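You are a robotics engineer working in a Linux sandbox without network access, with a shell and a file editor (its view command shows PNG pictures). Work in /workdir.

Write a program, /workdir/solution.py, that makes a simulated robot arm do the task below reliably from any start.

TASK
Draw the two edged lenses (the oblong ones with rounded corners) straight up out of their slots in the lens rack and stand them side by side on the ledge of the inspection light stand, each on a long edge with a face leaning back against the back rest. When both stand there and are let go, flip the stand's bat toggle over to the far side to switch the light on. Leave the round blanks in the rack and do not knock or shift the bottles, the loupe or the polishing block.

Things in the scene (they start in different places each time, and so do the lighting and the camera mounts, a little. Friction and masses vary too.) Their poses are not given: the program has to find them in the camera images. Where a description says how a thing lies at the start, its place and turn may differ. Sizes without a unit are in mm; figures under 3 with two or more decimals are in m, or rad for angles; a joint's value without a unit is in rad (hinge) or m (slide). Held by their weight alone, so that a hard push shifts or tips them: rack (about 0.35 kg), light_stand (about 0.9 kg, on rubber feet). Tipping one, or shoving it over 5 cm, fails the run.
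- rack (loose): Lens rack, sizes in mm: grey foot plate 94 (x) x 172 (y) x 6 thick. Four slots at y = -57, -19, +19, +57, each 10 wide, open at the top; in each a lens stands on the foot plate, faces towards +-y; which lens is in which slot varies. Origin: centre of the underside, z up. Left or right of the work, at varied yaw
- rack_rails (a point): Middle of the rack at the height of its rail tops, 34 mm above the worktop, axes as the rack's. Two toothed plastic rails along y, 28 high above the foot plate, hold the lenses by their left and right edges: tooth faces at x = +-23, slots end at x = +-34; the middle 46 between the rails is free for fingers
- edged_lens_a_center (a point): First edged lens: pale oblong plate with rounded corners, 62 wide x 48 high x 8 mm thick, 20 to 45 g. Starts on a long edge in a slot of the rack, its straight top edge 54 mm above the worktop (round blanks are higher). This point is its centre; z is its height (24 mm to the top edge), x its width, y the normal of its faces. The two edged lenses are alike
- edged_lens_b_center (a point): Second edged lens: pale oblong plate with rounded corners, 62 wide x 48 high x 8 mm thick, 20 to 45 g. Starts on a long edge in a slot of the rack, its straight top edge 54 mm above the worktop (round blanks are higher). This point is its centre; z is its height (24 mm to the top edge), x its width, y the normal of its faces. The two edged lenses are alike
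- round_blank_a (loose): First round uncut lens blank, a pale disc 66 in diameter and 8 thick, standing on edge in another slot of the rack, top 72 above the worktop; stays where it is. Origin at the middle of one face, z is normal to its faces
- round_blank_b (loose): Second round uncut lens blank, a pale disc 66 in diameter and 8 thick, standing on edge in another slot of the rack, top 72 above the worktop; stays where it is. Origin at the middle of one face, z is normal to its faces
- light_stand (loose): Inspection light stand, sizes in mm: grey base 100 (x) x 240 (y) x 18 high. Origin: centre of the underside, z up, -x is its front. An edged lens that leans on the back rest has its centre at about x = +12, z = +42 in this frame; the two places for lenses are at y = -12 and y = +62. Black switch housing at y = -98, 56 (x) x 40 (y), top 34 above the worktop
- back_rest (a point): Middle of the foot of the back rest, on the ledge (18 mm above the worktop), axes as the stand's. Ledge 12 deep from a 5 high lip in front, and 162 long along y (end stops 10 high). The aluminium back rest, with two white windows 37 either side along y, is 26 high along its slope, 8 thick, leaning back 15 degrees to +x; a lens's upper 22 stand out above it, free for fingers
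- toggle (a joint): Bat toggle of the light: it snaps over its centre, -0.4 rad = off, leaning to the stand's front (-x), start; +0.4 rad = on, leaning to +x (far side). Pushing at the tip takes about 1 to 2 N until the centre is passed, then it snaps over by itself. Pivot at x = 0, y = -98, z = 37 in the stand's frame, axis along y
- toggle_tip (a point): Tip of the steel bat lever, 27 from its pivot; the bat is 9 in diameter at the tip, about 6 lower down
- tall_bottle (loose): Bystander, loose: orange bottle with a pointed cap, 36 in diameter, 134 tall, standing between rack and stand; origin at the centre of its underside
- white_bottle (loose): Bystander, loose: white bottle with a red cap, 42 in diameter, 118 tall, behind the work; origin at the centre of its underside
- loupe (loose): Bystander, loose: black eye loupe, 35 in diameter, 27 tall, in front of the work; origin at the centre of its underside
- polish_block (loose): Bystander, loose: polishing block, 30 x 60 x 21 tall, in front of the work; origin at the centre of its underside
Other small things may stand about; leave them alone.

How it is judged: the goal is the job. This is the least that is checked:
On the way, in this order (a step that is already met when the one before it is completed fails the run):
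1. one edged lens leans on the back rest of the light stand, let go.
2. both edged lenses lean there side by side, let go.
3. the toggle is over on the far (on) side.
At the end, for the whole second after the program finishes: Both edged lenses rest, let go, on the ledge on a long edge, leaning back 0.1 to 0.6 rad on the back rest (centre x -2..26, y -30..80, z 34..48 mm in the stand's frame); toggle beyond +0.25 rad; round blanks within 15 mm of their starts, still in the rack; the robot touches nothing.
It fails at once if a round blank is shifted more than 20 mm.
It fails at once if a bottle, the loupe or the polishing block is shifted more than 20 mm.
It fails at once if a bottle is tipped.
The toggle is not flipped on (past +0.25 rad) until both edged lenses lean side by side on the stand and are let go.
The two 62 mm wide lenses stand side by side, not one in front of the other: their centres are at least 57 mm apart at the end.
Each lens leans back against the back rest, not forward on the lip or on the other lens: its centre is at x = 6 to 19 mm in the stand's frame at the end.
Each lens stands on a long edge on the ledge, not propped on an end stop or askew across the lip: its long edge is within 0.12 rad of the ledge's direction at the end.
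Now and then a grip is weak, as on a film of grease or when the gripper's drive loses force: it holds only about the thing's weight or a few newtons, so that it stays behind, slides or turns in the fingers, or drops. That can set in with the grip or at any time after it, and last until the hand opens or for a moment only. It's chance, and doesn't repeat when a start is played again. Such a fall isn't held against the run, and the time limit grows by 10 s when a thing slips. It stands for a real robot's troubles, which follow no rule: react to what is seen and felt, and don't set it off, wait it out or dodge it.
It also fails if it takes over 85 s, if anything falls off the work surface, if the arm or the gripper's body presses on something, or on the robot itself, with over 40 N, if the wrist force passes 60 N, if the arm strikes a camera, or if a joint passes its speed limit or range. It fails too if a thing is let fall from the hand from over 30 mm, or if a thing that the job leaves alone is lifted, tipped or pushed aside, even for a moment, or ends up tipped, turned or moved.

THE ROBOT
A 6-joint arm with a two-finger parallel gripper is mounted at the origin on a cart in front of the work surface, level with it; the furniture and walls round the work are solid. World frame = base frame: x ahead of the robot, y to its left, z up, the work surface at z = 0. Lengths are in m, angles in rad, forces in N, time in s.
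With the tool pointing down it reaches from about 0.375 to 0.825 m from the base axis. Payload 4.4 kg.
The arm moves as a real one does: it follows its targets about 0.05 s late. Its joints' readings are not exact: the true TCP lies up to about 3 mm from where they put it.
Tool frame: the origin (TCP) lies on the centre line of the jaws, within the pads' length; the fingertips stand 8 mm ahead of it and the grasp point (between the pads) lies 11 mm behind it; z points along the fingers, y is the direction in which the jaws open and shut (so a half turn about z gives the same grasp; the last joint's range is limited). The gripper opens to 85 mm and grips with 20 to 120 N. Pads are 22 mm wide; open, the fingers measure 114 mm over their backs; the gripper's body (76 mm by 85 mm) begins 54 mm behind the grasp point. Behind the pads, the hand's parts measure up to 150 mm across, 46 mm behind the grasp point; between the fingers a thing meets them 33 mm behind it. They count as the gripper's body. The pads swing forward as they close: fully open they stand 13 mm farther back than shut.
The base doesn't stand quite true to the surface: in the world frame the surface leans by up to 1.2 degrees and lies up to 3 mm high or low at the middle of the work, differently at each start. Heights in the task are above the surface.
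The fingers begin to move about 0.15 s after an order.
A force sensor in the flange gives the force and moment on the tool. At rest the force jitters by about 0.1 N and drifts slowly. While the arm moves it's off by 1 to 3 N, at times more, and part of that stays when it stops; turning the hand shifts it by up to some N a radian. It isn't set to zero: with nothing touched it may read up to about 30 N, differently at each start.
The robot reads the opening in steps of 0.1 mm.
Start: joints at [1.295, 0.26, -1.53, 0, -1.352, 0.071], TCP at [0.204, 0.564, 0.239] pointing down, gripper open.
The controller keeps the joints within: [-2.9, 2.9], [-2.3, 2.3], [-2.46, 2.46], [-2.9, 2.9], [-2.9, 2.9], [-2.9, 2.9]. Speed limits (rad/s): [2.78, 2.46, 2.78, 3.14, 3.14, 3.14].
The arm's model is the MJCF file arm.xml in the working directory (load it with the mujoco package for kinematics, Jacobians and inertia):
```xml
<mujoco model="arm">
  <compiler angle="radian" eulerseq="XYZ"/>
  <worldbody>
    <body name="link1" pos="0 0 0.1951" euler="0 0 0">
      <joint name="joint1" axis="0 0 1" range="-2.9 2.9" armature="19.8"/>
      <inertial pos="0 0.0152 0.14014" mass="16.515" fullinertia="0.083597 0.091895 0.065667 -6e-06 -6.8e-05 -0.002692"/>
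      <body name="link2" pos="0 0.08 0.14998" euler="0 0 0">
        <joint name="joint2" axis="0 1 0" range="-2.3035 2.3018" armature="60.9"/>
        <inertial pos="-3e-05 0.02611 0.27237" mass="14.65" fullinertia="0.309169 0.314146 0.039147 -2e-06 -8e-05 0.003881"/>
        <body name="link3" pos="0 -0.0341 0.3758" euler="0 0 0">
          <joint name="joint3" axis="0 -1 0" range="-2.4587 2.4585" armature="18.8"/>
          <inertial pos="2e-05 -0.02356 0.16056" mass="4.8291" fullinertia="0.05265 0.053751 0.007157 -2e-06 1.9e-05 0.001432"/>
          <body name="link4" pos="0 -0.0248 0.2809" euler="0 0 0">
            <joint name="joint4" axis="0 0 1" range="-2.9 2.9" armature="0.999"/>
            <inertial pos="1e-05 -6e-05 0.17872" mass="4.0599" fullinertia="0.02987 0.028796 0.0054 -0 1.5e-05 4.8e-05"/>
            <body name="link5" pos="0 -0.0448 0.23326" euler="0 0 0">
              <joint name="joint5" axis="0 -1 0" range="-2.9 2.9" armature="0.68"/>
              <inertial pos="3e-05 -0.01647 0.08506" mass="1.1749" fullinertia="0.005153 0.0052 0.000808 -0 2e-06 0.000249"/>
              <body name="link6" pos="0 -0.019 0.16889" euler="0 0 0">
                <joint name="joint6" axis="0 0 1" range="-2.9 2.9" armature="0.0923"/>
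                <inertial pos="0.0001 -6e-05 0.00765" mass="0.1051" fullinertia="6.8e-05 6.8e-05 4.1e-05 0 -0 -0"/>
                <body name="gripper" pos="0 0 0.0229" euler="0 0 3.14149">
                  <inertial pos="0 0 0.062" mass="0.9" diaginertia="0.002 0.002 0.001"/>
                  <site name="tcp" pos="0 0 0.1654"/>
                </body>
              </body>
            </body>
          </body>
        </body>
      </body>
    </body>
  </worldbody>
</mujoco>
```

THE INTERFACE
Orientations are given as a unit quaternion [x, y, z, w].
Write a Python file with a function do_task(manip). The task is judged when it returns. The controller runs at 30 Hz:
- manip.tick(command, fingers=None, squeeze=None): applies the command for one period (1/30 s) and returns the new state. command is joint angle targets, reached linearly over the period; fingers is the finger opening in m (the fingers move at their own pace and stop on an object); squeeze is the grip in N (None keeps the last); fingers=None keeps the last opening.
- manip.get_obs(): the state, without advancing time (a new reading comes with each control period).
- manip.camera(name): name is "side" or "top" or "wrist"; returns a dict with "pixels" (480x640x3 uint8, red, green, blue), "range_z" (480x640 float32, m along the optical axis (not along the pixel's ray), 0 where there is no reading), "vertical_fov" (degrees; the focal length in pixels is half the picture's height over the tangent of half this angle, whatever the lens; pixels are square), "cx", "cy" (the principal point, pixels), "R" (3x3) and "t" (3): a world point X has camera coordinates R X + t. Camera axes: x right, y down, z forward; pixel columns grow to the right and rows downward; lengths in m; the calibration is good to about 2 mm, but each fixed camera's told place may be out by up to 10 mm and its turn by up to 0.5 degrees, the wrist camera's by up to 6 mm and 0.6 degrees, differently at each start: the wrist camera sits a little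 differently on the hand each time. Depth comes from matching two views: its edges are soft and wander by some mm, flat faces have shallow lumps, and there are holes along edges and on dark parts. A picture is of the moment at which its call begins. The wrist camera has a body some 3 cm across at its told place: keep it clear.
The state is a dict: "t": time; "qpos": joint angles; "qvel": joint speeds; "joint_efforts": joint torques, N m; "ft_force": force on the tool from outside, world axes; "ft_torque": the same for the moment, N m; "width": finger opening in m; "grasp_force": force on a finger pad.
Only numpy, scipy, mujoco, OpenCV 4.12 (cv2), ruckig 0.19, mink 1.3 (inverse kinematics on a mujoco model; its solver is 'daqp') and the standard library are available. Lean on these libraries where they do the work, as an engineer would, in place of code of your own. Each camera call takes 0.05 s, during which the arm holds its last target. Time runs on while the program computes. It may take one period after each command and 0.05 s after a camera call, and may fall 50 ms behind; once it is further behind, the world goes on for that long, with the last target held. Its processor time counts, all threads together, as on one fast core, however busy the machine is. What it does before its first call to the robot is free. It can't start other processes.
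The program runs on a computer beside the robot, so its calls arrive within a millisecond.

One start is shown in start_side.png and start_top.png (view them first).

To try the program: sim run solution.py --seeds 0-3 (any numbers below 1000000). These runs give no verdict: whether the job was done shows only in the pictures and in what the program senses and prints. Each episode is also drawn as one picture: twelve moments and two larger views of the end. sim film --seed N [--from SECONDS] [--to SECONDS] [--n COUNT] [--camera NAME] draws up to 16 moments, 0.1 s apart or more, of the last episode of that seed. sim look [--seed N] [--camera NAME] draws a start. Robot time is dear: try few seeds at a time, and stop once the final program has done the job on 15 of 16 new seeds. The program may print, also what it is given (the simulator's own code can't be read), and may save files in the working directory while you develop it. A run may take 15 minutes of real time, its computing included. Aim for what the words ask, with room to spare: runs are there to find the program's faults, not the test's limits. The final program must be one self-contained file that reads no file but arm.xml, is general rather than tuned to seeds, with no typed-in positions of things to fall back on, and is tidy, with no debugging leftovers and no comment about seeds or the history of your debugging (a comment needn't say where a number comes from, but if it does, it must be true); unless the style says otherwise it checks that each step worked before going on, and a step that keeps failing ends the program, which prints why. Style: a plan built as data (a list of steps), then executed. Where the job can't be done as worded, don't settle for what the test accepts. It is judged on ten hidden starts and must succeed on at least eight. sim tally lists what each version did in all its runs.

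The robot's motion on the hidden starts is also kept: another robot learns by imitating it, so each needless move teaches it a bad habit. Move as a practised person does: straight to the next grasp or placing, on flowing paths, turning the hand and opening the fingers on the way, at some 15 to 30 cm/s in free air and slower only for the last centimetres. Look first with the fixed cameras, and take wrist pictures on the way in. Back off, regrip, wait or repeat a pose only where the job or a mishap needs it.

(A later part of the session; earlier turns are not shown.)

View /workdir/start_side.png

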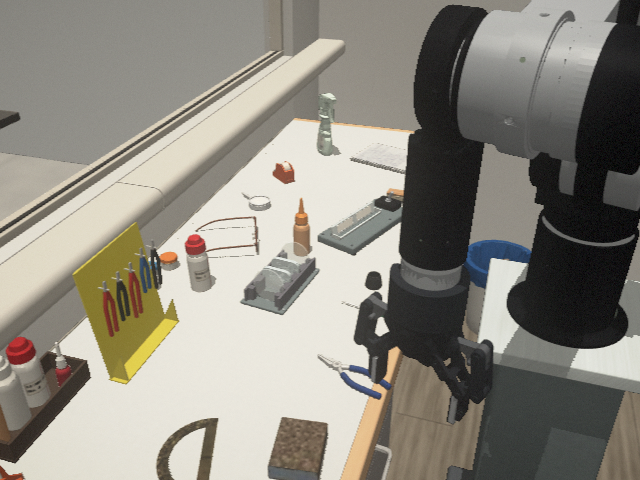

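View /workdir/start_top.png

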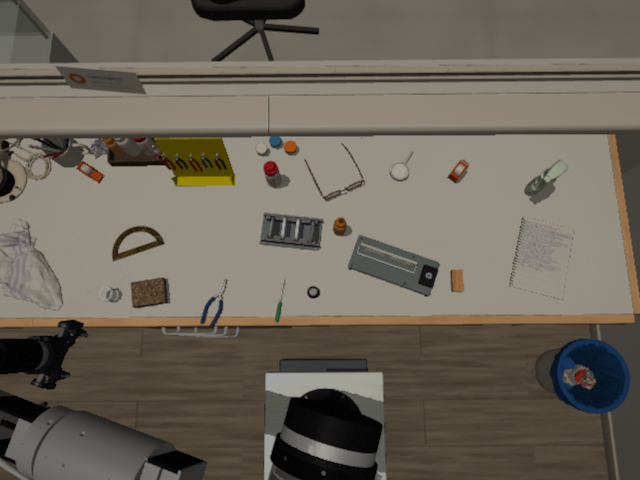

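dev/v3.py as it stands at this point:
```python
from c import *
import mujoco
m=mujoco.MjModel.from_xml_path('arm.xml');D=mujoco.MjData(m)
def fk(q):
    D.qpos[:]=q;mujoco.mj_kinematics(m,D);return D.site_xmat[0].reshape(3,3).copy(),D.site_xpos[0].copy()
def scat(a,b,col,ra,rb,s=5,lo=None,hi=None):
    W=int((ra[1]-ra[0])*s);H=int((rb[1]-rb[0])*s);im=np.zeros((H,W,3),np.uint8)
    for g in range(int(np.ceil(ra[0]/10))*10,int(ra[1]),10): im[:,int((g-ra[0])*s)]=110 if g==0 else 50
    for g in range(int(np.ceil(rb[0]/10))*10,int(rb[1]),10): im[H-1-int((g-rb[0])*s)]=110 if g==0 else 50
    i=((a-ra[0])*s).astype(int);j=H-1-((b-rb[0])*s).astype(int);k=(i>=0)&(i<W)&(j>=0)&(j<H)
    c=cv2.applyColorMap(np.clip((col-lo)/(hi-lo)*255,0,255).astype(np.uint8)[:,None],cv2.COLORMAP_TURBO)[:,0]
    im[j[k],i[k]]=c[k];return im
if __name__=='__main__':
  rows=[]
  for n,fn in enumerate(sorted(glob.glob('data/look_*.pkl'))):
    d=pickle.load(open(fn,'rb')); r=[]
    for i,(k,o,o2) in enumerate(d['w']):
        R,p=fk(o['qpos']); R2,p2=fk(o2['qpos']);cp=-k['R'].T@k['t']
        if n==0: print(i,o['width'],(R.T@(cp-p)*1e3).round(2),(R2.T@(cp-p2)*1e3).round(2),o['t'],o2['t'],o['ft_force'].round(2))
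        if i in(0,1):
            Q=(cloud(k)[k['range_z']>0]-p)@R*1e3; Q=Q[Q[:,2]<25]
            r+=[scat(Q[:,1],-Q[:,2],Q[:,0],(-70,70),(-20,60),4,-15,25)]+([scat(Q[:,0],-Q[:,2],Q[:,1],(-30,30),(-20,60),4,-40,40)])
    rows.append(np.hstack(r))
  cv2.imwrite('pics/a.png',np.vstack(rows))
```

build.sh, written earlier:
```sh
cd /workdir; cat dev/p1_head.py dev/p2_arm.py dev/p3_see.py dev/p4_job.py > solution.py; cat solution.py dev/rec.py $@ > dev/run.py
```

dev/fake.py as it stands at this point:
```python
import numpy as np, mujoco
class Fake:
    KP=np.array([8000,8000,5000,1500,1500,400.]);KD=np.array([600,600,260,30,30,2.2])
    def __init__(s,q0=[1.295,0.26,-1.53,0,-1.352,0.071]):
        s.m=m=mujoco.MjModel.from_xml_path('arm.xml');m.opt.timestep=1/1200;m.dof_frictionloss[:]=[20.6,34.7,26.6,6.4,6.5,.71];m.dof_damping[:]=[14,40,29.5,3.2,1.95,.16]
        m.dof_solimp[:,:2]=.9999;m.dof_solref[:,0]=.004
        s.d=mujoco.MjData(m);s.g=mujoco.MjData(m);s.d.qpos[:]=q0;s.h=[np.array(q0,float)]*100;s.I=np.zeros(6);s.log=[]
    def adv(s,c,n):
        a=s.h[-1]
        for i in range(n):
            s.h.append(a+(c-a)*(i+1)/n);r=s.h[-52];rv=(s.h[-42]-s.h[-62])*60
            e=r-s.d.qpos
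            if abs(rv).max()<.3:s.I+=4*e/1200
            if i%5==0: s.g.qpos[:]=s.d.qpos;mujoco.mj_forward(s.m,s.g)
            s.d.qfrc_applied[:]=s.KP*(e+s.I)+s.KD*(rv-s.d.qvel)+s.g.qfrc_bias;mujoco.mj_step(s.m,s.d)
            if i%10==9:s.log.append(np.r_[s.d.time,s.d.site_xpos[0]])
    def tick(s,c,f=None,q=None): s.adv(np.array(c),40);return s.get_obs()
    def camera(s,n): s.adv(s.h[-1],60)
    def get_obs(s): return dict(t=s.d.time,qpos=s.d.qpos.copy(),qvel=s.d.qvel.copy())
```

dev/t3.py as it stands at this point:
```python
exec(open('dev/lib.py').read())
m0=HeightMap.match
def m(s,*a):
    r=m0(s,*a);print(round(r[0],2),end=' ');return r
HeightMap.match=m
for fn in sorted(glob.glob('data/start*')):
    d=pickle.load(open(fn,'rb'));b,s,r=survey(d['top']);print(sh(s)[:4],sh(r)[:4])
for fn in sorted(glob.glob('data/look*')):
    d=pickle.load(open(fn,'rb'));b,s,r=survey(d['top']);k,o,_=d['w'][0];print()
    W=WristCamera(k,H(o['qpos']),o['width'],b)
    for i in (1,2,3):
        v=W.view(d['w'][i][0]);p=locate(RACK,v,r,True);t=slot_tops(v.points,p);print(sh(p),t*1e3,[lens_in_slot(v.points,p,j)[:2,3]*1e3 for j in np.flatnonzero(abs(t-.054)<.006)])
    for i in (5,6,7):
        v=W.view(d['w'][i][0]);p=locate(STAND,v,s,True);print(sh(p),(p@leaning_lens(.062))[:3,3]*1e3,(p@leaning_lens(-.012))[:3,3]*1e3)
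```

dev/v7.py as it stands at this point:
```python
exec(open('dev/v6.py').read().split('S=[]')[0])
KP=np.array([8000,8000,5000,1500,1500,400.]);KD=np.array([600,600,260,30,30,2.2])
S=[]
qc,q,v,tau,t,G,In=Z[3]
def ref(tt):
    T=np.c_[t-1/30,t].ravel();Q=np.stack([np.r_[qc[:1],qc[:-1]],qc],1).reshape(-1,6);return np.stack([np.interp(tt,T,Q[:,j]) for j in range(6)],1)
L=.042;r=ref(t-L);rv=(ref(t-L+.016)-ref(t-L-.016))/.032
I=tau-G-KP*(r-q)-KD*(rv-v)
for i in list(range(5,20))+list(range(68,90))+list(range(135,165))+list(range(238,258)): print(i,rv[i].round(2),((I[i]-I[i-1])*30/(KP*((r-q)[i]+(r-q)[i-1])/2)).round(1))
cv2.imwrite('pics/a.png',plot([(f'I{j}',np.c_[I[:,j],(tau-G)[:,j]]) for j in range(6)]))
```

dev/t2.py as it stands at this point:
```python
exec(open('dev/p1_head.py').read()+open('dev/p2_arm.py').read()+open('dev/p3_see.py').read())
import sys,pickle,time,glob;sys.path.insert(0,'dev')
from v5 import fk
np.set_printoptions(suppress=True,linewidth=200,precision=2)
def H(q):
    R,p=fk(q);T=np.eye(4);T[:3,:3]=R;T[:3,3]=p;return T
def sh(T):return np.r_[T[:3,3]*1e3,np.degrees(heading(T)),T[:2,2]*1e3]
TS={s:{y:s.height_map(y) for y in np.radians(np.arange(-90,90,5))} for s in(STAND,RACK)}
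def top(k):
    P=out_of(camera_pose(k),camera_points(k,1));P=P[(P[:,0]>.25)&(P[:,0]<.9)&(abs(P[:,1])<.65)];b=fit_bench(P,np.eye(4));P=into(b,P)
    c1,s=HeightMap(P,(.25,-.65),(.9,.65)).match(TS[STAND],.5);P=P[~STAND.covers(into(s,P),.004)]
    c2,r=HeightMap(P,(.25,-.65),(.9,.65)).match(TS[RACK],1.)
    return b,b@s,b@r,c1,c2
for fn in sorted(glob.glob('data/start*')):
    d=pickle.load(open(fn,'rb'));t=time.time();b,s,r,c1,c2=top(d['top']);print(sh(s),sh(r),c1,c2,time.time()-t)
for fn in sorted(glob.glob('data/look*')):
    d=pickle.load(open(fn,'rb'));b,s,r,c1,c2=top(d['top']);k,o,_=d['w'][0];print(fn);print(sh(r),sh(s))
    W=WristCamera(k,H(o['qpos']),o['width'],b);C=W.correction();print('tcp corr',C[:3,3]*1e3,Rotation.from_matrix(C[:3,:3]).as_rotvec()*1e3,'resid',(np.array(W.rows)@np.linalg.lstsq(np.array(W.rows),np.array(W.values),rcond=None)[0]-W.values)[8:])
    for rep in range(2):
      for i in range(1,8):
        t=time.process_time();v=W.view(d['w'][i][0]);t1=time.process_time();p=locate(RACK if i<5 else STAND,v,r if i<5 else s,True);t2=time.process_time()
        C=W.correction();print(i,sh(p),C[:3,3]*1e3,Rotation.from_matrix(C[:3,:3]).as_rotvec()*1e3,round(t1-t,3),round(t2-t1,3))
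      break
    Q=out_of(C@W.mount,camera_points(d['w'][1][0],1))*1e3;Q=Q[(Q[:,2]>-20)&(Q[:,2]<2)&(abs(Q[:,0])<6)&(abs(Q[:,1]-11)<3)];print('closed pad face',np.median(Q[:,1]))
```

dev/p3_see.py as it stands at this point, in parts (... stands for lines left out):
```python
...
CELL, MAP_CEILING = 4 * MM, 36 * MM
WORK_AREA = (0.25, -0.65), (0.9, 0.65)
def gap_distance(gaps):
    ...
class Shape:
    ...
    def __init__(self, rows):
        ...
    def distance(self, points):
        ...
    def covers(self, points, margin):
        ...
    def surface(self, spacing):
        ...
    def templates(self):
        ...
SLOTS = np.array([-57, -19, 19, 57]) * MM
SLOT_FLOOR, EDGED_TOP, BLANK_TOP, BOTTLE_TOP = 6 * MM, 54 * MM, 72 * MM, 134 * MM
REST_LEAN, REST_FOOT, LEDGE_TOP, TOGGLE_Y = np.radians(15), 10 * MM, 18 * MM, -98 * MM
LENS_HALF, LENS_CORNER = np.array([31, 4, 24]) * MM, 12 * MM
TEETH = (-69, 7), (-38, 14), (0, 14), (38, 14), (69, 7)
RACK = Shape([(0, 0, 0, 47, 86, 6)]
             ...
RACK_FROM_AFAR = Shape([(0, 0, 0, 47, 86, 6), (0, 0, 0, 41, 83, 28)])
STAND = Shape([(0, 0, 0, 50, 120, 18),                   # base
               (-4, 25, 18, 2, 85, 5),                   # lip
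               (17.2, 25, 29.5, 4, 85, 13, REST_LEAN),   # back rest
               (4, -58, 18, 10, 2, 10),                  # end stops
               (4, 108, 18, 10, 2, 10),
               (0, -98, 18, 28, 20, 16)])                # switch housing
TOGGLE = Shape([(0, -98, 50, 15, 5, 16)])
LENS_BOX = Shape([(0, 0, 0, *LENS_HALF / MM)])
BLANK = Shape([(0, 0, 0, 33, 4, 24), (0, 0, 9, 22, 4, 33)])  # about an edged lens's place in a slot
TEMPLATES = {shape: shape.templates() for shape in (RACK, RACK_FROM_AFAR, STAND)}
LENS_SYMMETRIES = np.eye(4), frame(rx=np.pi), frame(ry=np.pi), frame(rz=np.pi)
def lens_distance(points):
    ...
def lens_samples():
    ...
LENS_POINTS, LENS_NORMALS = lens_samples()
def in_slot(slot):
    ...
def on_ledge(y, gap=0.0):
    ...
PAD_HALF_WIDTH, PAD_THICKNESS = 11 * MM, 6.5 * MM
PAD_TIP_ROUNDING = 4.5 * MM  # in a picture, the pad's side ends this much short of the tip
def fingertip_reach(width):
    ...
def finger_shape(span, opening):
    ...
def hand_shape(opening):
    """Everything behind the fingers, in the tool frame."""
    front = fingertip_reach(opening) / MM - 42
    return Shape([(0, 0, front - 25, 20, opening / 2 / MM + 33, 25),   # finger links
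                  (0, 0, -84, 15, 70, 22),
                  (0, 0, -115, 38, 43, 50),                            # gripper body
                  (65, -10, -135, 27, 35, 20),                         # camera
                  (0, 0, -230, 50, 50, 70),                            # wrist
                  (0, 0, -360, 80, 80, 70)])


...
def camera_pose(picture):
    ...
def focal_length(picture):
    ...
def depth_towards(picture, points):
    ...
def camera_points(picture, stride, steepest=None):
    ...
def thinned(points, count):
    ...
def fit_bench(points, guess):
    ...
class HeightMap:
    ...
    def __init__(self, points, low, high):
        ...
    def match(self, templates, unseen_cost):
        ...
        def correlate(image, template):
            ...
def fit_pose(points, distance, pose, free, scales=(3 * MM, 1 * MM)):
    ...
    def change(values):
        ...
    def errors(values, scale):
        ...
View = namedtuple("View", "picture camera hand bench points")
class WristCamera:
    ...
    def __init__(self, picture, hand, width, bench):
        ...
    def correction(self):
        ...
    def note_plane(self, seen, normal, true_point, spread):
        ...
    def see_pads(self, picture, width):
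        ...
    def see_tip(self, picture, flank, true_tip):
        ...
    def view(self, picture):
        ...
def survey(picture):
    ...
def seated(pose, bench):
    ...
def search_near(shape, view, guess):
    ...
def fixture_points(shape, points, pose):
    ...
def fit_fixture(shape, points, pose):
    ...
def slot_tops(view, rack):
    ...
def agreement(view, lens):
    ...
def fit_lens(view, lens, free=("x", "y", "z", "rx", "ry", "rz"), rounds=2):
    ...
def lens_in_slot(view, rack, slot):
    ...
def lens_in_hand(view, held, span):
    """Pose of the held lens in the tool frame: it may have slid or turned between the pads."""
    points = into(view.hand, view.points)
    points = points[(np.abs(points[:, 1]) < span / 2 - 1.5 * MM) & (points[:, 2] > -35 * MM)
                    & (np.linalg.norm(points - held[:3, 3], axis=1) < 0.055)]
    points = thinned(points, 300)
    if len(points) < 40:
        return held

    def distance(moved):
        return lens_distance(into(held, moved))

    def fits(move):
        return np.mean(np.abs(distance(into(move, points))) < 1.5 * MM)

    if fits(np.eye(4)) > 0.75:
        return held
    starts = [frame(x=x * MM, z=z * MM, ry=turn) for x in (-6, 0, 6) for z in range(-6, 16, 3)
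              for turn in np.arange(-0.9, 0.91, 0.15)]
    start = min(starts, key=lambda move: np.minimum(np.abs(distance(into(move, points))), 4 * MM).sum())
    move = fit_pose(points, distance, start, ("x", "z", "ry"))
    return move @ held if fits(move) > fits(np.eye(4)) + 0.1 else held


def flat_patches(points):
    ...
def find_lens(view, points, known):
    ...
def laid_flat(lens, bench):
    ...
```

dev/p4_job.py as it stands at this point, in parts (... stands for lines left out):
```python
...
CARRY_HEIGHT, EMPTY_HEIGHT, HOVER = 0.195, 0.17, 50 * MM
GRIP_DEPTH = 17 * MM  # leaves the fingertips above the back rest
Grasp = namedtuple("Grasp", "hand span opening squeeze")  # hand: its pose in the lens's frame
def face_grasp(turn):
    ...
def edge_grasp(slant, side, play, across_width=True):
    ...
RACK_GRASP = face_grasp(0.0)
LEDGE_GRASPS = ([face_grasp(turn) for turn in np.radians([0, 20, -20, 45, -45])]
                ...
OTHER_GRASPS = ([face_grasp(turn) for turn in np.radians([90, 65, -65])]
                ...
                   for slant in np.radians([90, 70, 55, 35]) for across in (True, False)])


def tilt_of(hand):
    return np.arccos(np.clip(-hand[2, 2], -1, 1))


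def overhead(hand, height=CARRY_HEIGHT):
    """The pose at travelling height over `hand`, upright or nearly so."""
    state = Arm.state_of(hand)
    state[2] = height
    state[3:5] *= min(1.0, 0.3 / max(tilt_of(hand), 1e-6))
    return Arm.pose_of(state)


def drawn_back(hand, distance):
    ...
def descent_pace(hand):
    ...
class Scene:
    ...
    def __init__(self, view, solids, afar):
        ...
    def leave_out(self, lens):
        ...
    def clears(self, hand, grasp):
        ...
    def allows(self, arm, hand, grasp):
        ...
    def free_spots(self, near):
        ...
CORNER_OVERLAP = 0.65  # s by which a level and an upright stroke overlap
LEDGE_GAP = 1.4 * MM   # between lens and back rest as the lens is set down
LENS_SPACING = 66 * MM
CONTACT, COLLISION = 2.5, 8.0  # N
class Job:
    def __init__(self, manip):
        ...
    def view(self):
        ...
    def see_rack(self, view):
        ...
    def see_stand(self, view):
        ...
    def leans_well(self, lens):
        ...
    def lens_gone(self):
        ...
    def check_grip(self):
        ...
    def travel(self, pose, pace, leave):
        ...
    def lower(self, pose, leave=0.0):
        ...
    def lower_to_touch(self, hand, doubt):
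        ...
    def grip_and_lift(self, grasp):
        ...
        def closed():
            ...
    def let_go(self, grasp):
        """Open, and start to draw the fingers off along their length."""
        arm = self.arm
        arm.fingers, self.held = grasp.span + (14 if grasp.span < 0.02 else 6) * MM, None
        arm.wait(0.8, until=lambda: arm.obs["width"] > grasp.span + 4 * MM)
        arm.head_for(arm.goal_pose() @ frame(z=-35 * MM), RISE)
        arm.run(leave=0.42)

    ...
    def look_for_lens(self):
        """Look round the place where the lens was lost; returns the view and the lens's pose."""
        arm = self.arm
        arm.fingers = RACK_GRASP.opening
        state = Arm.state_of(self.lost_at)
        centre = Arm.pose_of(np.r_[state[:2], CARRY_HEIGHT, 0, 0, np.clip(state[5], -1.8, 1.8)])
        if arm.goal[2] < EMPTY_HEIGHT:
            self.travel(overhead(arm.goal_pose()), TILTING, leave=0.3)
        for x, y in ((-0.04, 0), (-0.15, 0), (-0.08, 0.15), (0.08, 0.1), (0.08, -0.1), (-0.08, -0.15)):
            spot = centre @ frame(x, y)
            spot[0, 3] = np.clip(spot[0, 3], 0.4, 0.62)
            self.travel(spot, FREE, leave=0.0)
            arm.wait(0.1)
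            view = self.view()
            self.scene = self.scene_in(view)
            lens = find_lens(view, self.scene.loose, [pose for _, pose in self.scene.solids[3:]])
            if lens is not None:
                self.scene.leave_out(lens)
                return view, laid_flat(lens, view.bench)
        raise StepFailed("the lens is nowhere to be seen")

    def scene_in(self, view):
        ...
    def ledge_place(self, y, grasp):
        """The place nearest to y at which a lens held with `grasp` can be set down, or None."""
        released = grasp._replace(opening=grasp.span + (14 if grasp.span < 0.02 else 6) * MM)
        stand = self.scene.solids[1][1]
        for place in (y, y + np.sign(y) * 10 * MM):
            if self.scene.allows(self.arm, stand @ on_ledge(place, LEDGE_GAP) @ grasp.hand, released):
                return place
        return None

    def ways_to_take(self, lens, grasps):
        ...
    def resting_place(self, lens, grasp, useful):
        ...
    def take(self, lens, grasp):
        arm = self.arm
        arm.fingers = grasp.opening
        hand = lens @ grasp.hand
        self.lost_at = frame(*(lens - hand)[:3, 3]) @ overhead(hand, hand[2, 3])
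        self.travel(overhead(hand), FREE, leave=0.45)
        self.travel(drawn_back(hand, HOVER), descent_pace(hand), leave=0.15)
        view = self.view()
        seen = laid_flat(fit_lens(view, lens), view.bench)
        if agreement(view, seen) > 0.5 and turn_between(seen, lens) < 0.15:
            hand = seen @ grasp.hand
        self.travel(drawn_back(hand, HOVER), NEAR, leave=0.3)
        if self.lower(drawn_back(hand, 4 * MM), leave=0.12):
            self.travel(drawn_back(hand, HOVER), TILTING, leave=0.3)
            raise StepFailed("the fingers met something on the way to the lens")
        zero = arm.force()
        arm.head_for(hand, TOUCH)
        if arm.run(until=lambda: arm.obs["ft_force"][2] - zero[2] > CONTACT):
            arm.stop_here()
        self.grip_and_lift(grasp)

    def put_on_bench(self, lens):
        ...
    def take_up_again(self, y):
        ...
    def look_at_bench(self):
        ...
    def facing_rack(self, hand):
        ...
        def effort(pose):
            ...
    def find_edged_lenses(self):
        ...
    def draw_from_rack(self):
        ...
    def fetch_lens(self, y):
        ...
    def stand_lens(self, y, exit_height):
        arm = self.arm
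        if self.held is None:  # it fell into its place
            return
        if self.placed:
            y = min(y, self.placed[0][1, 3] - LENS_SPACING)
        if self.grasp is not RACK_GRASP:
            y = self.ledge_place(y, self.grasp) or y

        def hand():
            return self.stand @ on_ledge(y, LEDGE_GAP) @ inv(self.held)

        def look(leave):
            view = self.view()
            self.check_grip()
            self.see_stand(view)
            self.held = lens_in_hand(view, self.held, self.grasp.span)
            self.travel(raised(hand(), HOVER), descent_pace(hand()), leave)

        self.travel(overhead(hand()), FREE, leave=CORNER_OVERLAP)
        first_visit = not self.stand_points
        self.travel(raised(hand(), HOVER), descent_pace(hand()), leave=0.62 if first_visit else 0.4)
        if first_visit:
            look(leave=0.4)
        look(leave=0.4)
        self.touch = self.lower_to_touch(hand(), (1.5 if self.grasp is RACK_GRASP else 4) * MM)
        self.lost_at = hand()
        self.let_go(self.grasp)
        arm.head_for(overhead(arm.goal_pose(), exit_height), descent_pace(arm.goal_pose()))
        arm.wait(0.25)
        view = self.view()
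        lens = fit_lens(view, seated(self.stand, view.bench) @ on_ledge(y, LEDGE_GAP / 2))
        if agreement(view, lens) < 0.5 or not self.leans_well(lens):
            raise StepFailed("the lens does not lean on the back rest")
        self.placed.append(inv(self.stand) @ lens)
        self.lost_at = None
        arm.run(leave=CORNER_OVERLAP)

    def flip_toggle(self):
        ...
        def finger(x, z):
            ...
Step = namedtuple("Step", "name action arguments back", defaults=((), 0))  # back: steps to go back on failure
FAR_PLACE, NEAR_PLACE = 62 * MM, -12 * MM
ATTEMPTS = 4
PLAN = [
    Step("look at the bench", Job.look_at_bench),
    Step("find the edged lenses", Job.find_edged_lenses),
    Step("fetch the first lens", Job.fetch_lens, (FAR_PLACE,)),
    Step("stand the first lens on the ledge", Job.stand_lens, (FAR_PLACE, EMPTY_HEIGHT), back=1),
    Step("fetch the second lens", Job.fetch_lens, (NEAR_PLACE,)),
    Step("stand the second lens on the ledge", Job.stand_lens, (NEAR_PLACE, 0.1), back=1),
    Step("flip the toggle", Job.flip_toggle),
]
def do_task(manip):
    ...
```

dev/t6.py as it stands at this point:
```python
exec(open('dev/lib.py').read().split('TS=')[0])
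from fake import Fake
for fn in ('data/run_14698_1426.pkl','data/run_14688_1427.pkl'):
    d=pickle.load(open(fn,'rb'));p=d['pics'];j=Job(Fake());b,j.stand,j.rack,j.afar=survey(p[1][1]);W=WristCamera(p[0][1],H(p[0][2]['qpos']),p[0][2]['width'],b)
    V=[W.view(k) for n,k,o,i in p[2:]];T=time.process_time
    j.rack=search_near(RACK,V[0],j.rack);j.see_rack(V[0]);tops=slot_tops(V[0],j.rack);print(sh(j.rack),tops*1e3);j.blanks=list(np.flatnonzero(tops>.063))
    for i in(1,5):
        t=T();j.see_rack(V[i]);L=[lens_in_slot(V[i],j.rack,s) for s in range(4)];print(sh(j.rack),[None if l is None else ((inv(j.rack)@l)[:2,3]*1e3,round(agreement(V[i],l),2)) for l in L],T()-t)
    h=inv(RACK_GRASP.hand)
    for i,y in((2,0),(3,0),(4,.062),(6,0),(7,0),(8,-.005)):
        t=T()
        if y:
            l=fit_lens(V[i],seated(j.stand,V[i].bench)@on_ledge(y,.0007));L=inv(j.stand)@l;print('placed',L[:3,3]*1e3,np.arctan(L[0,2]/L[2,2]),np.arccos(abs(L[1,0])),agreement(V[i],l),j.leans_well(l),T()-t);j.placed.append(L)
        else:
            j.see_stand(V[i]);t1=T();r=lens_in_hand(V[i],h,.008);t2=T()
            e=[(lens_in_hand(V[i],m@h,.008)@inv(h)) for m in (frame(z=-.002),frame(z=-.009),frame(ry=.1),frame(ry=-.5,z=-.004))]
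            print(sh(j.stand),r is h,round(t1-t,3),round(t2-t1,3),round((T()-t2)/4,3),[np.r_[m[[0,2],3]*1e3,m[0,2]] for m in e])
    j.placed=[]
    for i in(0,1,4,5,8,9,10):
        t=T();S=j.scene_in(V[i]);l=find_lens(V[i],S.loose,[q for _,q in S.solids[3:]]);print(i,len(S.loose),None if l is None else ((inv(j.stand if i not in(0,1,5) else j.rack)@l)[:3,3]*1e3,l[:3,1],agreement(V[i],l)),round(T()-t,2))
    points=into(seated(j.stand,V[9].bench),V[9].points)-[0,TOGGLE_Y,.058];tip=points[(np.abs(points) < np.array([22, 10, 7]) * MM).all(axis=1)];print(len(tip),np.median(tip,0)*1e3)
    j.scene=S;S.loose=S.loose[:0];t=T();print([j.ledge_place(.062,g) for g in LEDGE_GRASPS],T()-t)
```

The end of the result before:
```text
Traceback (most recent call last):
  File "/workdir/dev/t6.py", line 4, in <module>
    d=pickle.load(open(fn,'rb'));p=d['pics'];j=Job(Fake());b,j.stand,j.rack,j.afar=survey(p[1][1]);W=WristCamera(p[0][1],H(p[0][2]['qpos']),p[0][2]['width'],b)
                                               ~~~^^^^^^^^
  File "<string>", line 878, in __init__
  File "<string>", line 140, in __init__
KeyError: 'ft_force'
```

```bash
cd /workdir; sed -i 's/qvel=s.d.qvel.copy())/qvel=s.d.qvel.copy(),ft_force=np.zeros(3))/' dev/fake.py; OMP_NUM_THREADS=1 OPENBLAS_NUM_THREADS=1 python dev/t6.py; wc -l solution.py
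```

```text
[504.47 105.84   4.89 -37.03   5.93  -7.97] [54.31 54.2  68.9  69.03]
[505.29 106.57   4.49 -37.25   5.58  -7.91] [(array([  0.05, -57.06]), np.float64(1.0)), (array([ -0.26, -19.63]), np.float64(1.0)), None, None] 0.06263177300000011
[505.36 106.74   4.73 -37.49   1.69 -11.64] [None, (array([  0.08, -19.37]), np.float64(1.0)), None, None] 0.05295455400000004
[ 533.87 -246.79    0.59   10.39    3.93  -12.81] True 0.032 0.002 0.037 [array([ 1.49, -0.23, -0.07]), array([ 1.52, -0.24, -0.07]), array([ 1.5 , -0.24, -0.07]), array([ 1.42,  0.14, -0.06])]
[ 534.11 -246.9     0.44   10.4     3.14  -13.1 ] True 0.017 0.002 0.033 [array([ 0.89,  0.58, -0.02]), array([ 1.  ,  0.55, -0.03]), array([ 1.  ,  0.4 , -0.03]), array([ 1.02,  0.53, -0.03])]
placed [12.17 63.07 41.77] 0.3421180184039278 0.007519798321267863 0.9743711595615223 True 0.0131675819999999
[ 534.26 -246.91    0.57   10.53    1.84  -12.4 ] True 0.016 0.002 0.033 [array([ 0.69, -0.07, -0.04]), array([ 0.5 ,  0.15, -0.02]), array([ 0.69, -0.07, -0.04]), array([ 0.7 , -0.08, -0.04])]
[ 534.34 -246.85    0.49   10.49    1.73  -12.59] True 0.017 0.002 0.032 [array([ 1.09,  0.01, -0.05]), array([ 1.  ,  0.27, -0.03]), array([ 1.1 ,  0.  , -0.05]), array([ 0.98,  0.26, -0.03])]
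placed [12.35 -0.28 41.86] 0.32263413074941794 0.01474384743892967 1.0 True 0.016312906000000016
0 1252 (array([ -0.62, -57.81,  29.87]), array([0.61, 0.79, 0.05]), np.float64(0.9691772699087232)) 0.13
1 3142 None 0.48
4 1253 (array([ 9.76, 68.49, 35.7 ]), array([ 0.92,  0.18, -0.34]), np.float64(1.0)) 0.17
5 1984 (array([ -1.04, -19.99,  29.6 ]), array([-0.6 , -0.8 ,  0.04]), np.float64(0.9390437333844697)) 0.15
8 1907 (array([21.09, 62.29, 34.87]), array([-0.97, -0.2 , -0.13]), np.float64(1.0)) 0.32
9 2384 (array([10.32, -4.75, 36.04]), array([-0.93, -0.18,  0.32]), np.float64(0.9964824925027083)) 0.16
10 5273 (array([10.13, 54.8 , 35.55]), array([-0.93, -0.18,  0.32]), np.float64(0.9566760130271635)) 0.57
48 [7.6  1.84 0.04]
[0.062, 0.062, 0.062, 0.062, 0.062, 0.062, 0.062, 0.062, 0.062, 0.062, 0.062, 0.062, 0.062, 0.062, 0.062, 0.062, 0.062, 0.062, 0.062, 0.062, 0.062] 1.1471054910000005
[ 438.81 -132.86    2.04   39.34   17.99   -3.79] [54.01 69.03 54.   69.23]
[ 437.79 -132.02    1.92   39.47   17.59   -3.86] [(array([ -0.15, -56.74]), np.float64(1.0)), None, (array([ 0.13, 19.22]), np.float64(1.0)), None] 0.05856737299999981
[ 437.27 -131.49    1.87   39.41   18.29   -1.26] [None, None, (array([ 0.99, 18.56]), np.float64(1.0)), None] 0.06974027899999946
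[587.15 319.25  -1.39  -3.76  19.16  -1.99] True 0.04 0.003 0.035 [array([-0.17,  0.37, -0.02]), array([-0.1 ,  0.34, -0.02]), array([-0.02,  0.31, -0.03]), array([-0.17,  0.36, -0.02])]
[587.04 319.17  -1.53  -3.84  19.15  -1.38] True 0.017 0.002 0.035 [array([-0.14,  0.46, -0.02]), array([-0.08,  0.39, -0.03]), array([-0.15,  0.45, -0.02]), array([-0.07,  0.39, -0.03])]
placed [12.2  61.88 41.68] 0.3381400365194071 0.015773531636705564 0.9427846492355096 True 0.01572594199999955
[587.23 318.97  -1.12  -3.45  18.96  -1.92] True 0.02 0.003 0.032 [array([-0.46,  0.27, -0.03]), array([-0.22,  0.19, -0.04]), array([-0.27,  0.17, -0.04]), array([-0.21,  0.18, -0.04])]
[587.17 319.02  -1.29  -3.68  18.98  -1.8 ] True 0.021 0.003 0.038 [array([-0.39,  0.33, -0.03]), array([-0.61,  0.36, -0.02]), array([-0.38,  0.32, -0.03]), array([-0.6 ,  0.36, -0.02])]
placed [11.92 -8.51 41.77] 0.33339061699968875 0.009562594530219936 1.0 True 0.026938048999999964
0 1278 (array([  1.36, -56.63,  29.65]), array([ 0.63, -0.78, -0.  ]), np.float64(0.9925710931331214)) 0.17
1 1693 (array([ 0.68, 23.89, 30.46]), array([ 0.57, -0.76, -0.32]), np.float64(1.0)) 0.19
4 2850 (array([10.03, 67.  , 35.46]), array([ 0.93, -0.05, -0.36]), np.float64(1.0)) 0.33
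5 1353 (array([ 1.04, 15.11, 29.8 ]), array([ 0.64, -0.73,  0.22]), np.float64(1.0)) 0.13
8 3208 (array([ 9.72, 57.18, 35.55]), array([ 0.93, -0.07, -0.36]), np.float64(1.0)) 0.4
9 3397 (array([  9.7 , -12.58,  35.9 ]), array([-0.94,  0.07,  0.35]), np.float64(1.0)) 0.3
10 5092 (array([ 9.78, -5.98, 35.42]), array([-0.94,  0.06,  0.35]), np.float64(1.0)) 0.5
47 [7.19 1.83 0.09]
[None, None, None, None, None, 0.062, 0.062, 0.062, 0.062, 0.062, 0.062, 0.062, 0.062, 0.062, 0.062, 0.062, 0.062, 0.062, 0.062, 0.062, 0.062] 1.0012929890000013
1253 solution.py
```

```bash
cd /workdir; cat > dev/t7.py <<'E'
exec(open('dev/lib.py').read().split('TS=')[0])
from v3 import scat
hs=hand_shape(.022);ims=[]
for fn in sorted(glob.glob('data/start*')):
    d=pickle.load(open(fn,'rb'));b,s,r,afar=survey(d['top'])
    def cl(hands):
        best=(9,)
        for n,h in enumerate(hands):
            D=np.sort(hs.distance(into(h,afar)))[2];i=hs.distance(into(h,afar)).argmin()
            if D<best[0]:best=(D,n,afar[i]*1e3,into(h,afar[i])*1e3)
        return (round(best[0]*1e3),)+best[1:]
    A=[]
    for y in(.062,-.012):
        h=s@on_ledge(y)@RACK_GRASP.hand;A+=[h,raised(h,.05),h@frame(z=-.035),overhead(h)]
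    B=[r@in_slot(k)@RACK_GRASP.hand@f for k in(0,3) for f in(np.eye(4),HALF_TURN)]
    print(sh(s)[:4],'stand',*cl(A),'| rack',*cl(B))
    if '913' in fn:
        P=out_of(camera_pose(d['top']),camera_points(d['top'],1))*1e3;P=P[abs(P[:,1]-370)<60];Q=np.vstack([out_of(h,hs.surface(.004)) for h in A[:1]])*1e3
        cv2.imwrite('pics/a.png',scat(np.r_[P[:,0],Q[:,0]],np.r_[P[:,2],Q[:,2]],np.r_[P[:,0]*0+1,Q[:,0]*0+.3],(500,850),(-10,300),3,0,1.2))
E
python dev/t7.py; grep -n "^def \|^class " solution.py | awk -F: '{printf "%s:%s ", $1, substr($2,1,22)}'
```

View /workdir/pics/a.png

```text
[581.94 330.04  -1.03  -5.  ] stand 5 2 [700.68 393.33 134.58] [ 11.86  70.45 -66.81] | rack 67 2 [513.14  22.   132.57] [152.09  -4.14 -88.74]
[521.94 286.    -4.23 -15.  ] stand 61 2 [705.37 316.51 132.51] [ 15.49 129.69 -79.51] | rack 72 0 [ 752.67 -243.8   193.37] [ 160.86  -41.17 -149.03]
[ 542.   -249.98   -1.71   10.  ] stand 99 0 [625.25  -5.19 134.24] [ 165.8    84.52 -102.41] | rack 41 2 [677.69 129.82 135.29] [119.57 -57.19 -88.74]
[ 473.99 -162.02   -1.3   -20.  ] stand 55 0 [565.14   1.42 135.04] [124.43  -6.79 -77.94] | rack 42 0 [560.79   9.84 135.11] [120.31 -15.21 -88.74]
[ 485.97 -258.01    4.76   -5.  ] stand 115 0 [526.92  -0.4  137.89] [197.85 -19.38 -74.57] | rack 35 0 [710.11 280.93 148.95] [ 120.15  -28.92 -102.3 ]
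[530.   329.97  -0.81 -20.  ] stand 45 2 [701.13 346.02 145.99] [ 13.17 110.75 -87.3 ] | rack 75 0 [ 752.89 -320.14  187.58] [ 164.53   25.69 -149.93]
[ 505.96 -254.01    0.64  -15.  ] stand 103 0 [ 676.79 -211.69   10.84] [ 23.04 144.45   7.36] | rack 61 2 [698.27 396.74 131.02] [138.6  -72.74 -88.74]
[513.95 353.88   6.82  14.99] stand 82 4 [617.68 395.54  23.33] [ 25.54 102.69  16.43] | rack 42 2 [598.04  55.53 138.23] [  33.35 -104.49  -88.74]
27:class StepFailed(Excep 33:def frame(x=0.0, y=0.0 41:def out_of(pose, point 46:def into(pose, points) 51:def heading(pose) 55:def wrap(angle) 59:def raised(pose, heigh 63:def at_height(pose, z) 67:def apart(pose, other) 72:def turn_between(pose, 93:def stroke_length(delt 97:class Stroke 116:class Arm 272:def gap_distance(gaps) 277:class Shape 340:def lens_distance(poin 347:def lens_samples() 362:def in_slot(slot) 367:def on_ledge(y, gap=0. 376:def fingertip_reach(wi 382:def finger_shape(span, 391:def hand_shape(opening 404:def camera_pose(pictur 410:def focal_length(pictu 414:def depth_towards(pict 423:def camera_points(pict 435:def thinned(points, co 439:def fit_bench(points,  457:class HeightMap 489:def fit_pose(points, d 511:class WristCamera 584:def survey(picture) 602:def seated(pose, bench 608:def search_near(shape, 617:def fixture_points(sha 622:def fit_fixture(shape, 632:def slot_tops(view, ra 640:def agreement(view, le 653:def fit_lens(view, len 664:def lens_in_slot(view, 674:def lens_in_hand(view, 698:def flat_patches(point 728:def find_lens(view, po 752:def laid_flat(lens, be 768:def face_grasp(turn) 775:def edge_grasp(slant,  792:def tilt_of(hand) 796:def overhead(hand, hei 804:def drawn_back(hand, d 810:def descent_pace(hand) 814:class Scene 876:class Job 1237:def do_task(manip)
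```

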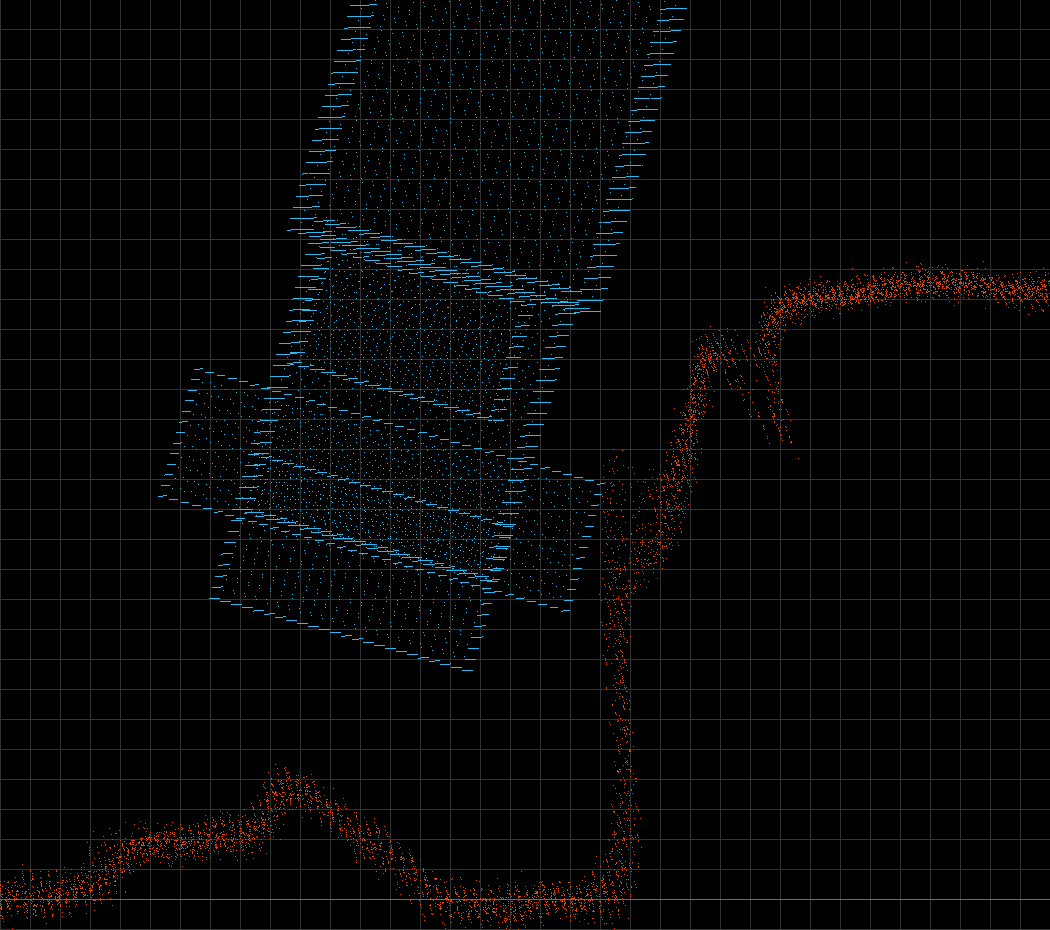

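```bash
cd /workdir; cat > dev/ed.py <<'E'
def sub(fn,*pairs):
    s=open(fn).read()
    for a,b in zip(pairs[::2],pairs[1::2]):
        assert s.count(a)==1,(s.count(a),a)
        s=s.replace(a,b)
    open(fn,'w').write(s)
def between(fn,a,b,new):
    s=open(fn).read();i=s.index(a);j=s.index(b,i);open(fn,'w').write(s[:i]+new+s[j:])
E
python - <<'E'
import sys;sys.path.insert(0,'dev')
from ed import *
f='dev/p3_see.py'
sub(f,'(0, 0, -84, 15, 70, 22)','(0, 0, -84, 15, 64, 22)',
'''    points = into(view.hand, view.points)
    points = points[(np.abs(points[:, 1]) < span''','''    points = out_of(inv(view.hand) @ view.camera, camera_points(view.picture, 2, steepest=5.0))
    points = points[(np.abs(points[:, 1]) < span''')
between(f,'def fit_lens','def lens_in_slot','''def fit_lens(points, lens, reaches=(5 * MM, 3 * MM)):
    """Refine a lens's pose from the points within each of `reaches` of it in turn."""
    points = points[np.linalg.norm(points - lens[:3, 3], axis=1) < 0.055]
    for reach in reaches:
        close = points[lens_distance(into(lens, points)) < reach]
        if len(close) > 40:
            lens = fit_pose(thinned(close, 600), lens_distance, lens, ("x", "y", "z", "rx", "ry", "rz"), (reach / 4,))
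    return lens


def off_bench(view):
    return view.points[into(view.bench, view.points)[:, 2] > 3 * MM]


''')
between(f,'def find_lens','def laid_flat','''def find_lens(view, points, solids):
    """Pose of a lens among `points`, which the known (shape, pose) `solids` do not explain."""
    best, best_score = None, 0.6
    for patch, length, breadth in islice(flat_patches(points), 10):
        if length > 0.075 or breadth > 0.06 or length < 0.02:
            continue
        if breadth > 0.016:  # a face, perhaps partly hidden
            guesses = [patch @ frame(z=-LENS_HALF[1], rx=np.pi / 2, ry=turn) for turn in (0, np.pi / 2)]
        else:                # a long or a short edge
            patch = patch @ frame(rx=np.arctan2(-patch[2, 1], patch[2, 2]))
            guesses = [patch @ frame(rx=lean) @ frame(z=-depth, ry=turn) for lean in (0, -0.35, 0.35)
                       for depth, turn in ((LENS_HALF[2], 0), (LENS_HALF[0], np.pi / 2))]
        for guess in guesses:
            if into(view.bench, out_of(guess, LENS_POINTS))[:, 2].min() < -10 * MM:
                continue
            lens = fit_lens(off_bench(view), fit_lens(points, guess, (12 * MM, 6 * MM)), (3 * MM,))
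            body = out_of(lens, LENS_POINTS * [1, 0, 1])
            if any(np.mean(shape.distance(into(pose, body)) < 0) > 0.03 for shape, pose in solids):
                continue
            gaps = np.abs(lens_distance(into(lens, points)))
            explained = np.sum(gaps < 2 * MM) / max(np.sum(gaps < 7 * MM), 60)
            score = agreement(view, lens) * min(1.0, explained / 0.85)
            if score > best_score + 0.02:
                best, best_score = lens, score
        if best_score > 0.9:
            break
    return best


''')
f='dev/p4_job.py'
sub(f,'[pose for _, pose in self.scene.solids[3:]]','self.scene.solids','fit_lens(view, lens)','fit_lens(off_bench(view), lens)','fit_lens(view, seated','fit_lens(view.points, seated',
'frame(z=-35 * MM)','frame(z=-28 * MM)','arm.head_for(overhead(arm.goal_pose(), exit_height), descent_pace(arm.goal_pose()))','arm.head_for(overhead(arm.goal_pose(), exit_height, tilt=0.0), descent_pace(arm.goal_pose()))',
'def overhead(hand, height=CARRY_HEIGHT):','def overhead(hand, height=CARRY_HEIGHT, tilt=0.3):','min(1.0, 0.3 / max','min(1.0, tilt / max','upright or nearly so','tilted no more than `tilt`','self.touch = ','')
sub('dev/t6.py','fit_lens(V[i],','fit_lens(V[i].points,','[q for _,q in S.solids[3:]]','S.solids')
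E
sh dev/build.sh; OMP_NUM_THREADS=1 OPENBLAS_NUM_THREADS=1 python dev/t6.py
```

```text
[504.47 105.84   4.89 -37.03   5.93  -7.97] [54.31 54.2  68.9  69.03]
[505.29 106.57   4.49 -37.25   5.58  -7.91] [(array([  0.05, -57.06]), np.float64(1.0)), (array([ -0.26, -19.63]), np.float64(1.0)), None, None] 0.06551805500000007
[505.36 106.74   4.73 -37.49   1.69 -11.64] [None, (array([  0.08, -19.37]), np.float64(1.0)), None, None] 0.05268600099999987
[ 533.87 -246.79    0.59   10.39    3.93  -12.81] True 0.036 0.011 0.045 [array([ 1.19,  0.3 , -0.04]), array([ 1.19,  0.31, -0.04]), array([ 1.2 ,  0.3 , -0.04]), array([ 1.2 ,  0.29, -0.04])]
[ 534.11 -246.9     0.44   10.4     3.14  -13.1 ] True 0.016 0.009 0.045 [array([ 0.77,  0.59, -0.02]), array([ 0.77,  0.59, -0.02]), array([ 0.78,  0.59, -0.02]), array([ 0.78,  0.58, -0.02])]
placed [12.17 63.07 41.77] 0.3421180184039278 0.007519798321267863 0.9743711595615223 True 0.011624732000000026
[ 534.26 -246.91    0.57   10.53    1.84  -12.4 ] True 0.019 0.01 0.045 [array([ 0.6 ,  0.17, -0.02]), array([ 0.6 ,  0.17, -0.02]), array([ 0.6 ,  0.16, -0.03]), array([ 0.6 ,  0.16, -0.03])]
[ 534.34 -246.85    0.49   10.49    1.73  -12.59] True 0.018 0.01 0.044 [array([ 0.72,  0.35, -0.02]), array([ 0.72,  0.35, -0.02]), array([ 0.72,  0.35, -0.02]), array([ 0.73,  0.34, -0.02])]
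placed [12.35 -0.28 41.86] 0.32263413074941794 0.01474384743892967 1.0 True 0.020258752000000158
0 1252 (array([ -0.55, -58.45,  29.93]), array([0.6, 0.8, 0. ]), np.float64(1.0)) 0.2
1 3142 (array([ -0.21, -56.07,  29.87]), array([0.58, 0.81, 0.13]), np.float64(1.0)) 0.49
4 1253 (array([12.25, 62.97, 41.86]), array([ 0.93,  0.18, -0.32]), np.float64(1.0)) 0.22
5 1984 (array([ -0.57, -21.32,  29.65]), array([-0.59, -0.8 ,  0.12]), np.float64(1.0)) 0.21
8 1907 (array([12.2 , 58.54, 41.81]), array([-0.93, -0.18,  0.32]), np.float64(0.8051271102310201)) 0.65
9 2384 (array([12.32,  0.22, 42.  ]), array([-0.93, -0.18,  0.32]), np.float64(1.0)) 0.21
10 5273 (array([12.51,  7.41, 41.82]), array([ 0.93,  0.18, -0.32]), np.float64(0.9040077630474015)) 0.85
48 [7.6  1.84 0.04]
[0.062, 0.062, 0.062, 0.062, 0.062, 0.062, 0.062, 0.062, 0.062, 0.062, 0.062, 0.062, 0.062, 0.062, 0.062, 0.062, 0.062, 0.062, 0.062, 0.062, 0.062] 0.982710022
[ 438.81 -132.86    2.04   39.34   17.99   -3.79] [54.01 69.03 54.   69.23]
[ 437.79 -132.02    1.92   39.47   17.59   -3.86] [(array([ -0.15, -56.74]), np.float64(1.0)), None, (array([ 0.13, 19.22]), np.float64(1.0)), None] 0.06098822299999984
[ 437.27 -131.49    1.87   39.41   18.29   -1.26] [None, None, (array([ 0.99, 18.56]), np.float64(1.0)), None] 0.06422364800000047
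[587.15 319.25  -1.39  -3.76  19.16  -1.99] True 0.039 0.011 0.047 [array([-0.26,  0.57, -0.01]), array([-0.26,  0.57, -0.01]), array([-0.26,  0.57, -0.01]), array([-0.26,  0.57, -0.01])]
[587.04 319.17  -1.53  -3.84  19.15  -1.38] True 0.018 0.011 0.043 [array([-0.3 ,  0.54, -0.01]), array([-0.3 ,  0.54, -0.01]), array([-0.3 ,  0.54, -0.01]), array([-0.3 ,  0.54, -0.01])]
placed [12.2  61.88 41.68] 0.3381400365194071 0.015773531636705564 0.9427846492355096 True 0.011893725000000188
[587.23 318.97  -1.12  -3.45  18.96  -1.92] True 0.023 0.01 0.041 [array([-0.56,  0.5 , -0.01]), array([-0.56,  0.5 , -0.01]), array([-0.56,  0.5 , -0.01]), array([-0.56,  0.5 , -0.01])]
[587.17 319.02  -1.29  -3.68  18.98  -1.8 ] True 0.022 0.007 0.041 [array([-0.96,  0.58, -0.  ]), array([-0.96,  0.58, -0.  ]), array([-0.95,  0.58, -0.  ]), array([-0.95,  0.58, -0.  ])]
placed [11.92 -8.51 41.77] 0.33339061699968875 0.009562594530219936 1.0 True 0.02657687400000075
0 1278 (array([  1.34, -56.62,  29.66]), array([ 0.63, -0.78, -0.  ]), np.float64(0.9926907978738285)) 0.24
1 1693 (array([ 0.59, 18.  , 29.75]), array([ 0.65, -0.76,  0.01]), np.float64(1.0)) 0.28
4 2850 (array([12.47, 61.91, 41.52]), array([ 0.94, -0.06, -0.34]), np.float64(0.9419090990310969)) 0.38
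5 1353 (array([ 1.03, 19.01, 29.71]), array([ 0.66, -0.75, -0.05]), np.float64(1.0)) 0.23
8 3208 (array([11.91, -8.56, 41.81]), array([ 0.94, -0.05, -0.35]), np.float64(1.0)) 0.67
9 3397 (array([11.72, -8.8 , 41.71]), array([-0.94,  0.06,  0.35]), np.float64(0.997737966397873)) 0.21
10 5092 (array([11.89, -7.61, 41.33]), array([-0.94,  0.06,  0.35]), np.float64(0.9867590799226031)) 0.46
47 [7.19 1.83 0.09]
[None, None, None, None, 0.062, 0.062, 0.062, 0.062, 0.062, 0.062, 0.062, 0.062, 0.062, 0.062, 0.062, 0.062, 0.062, 0.062, 0.062, 0.062, 0.062] 1.0646720250000001
```

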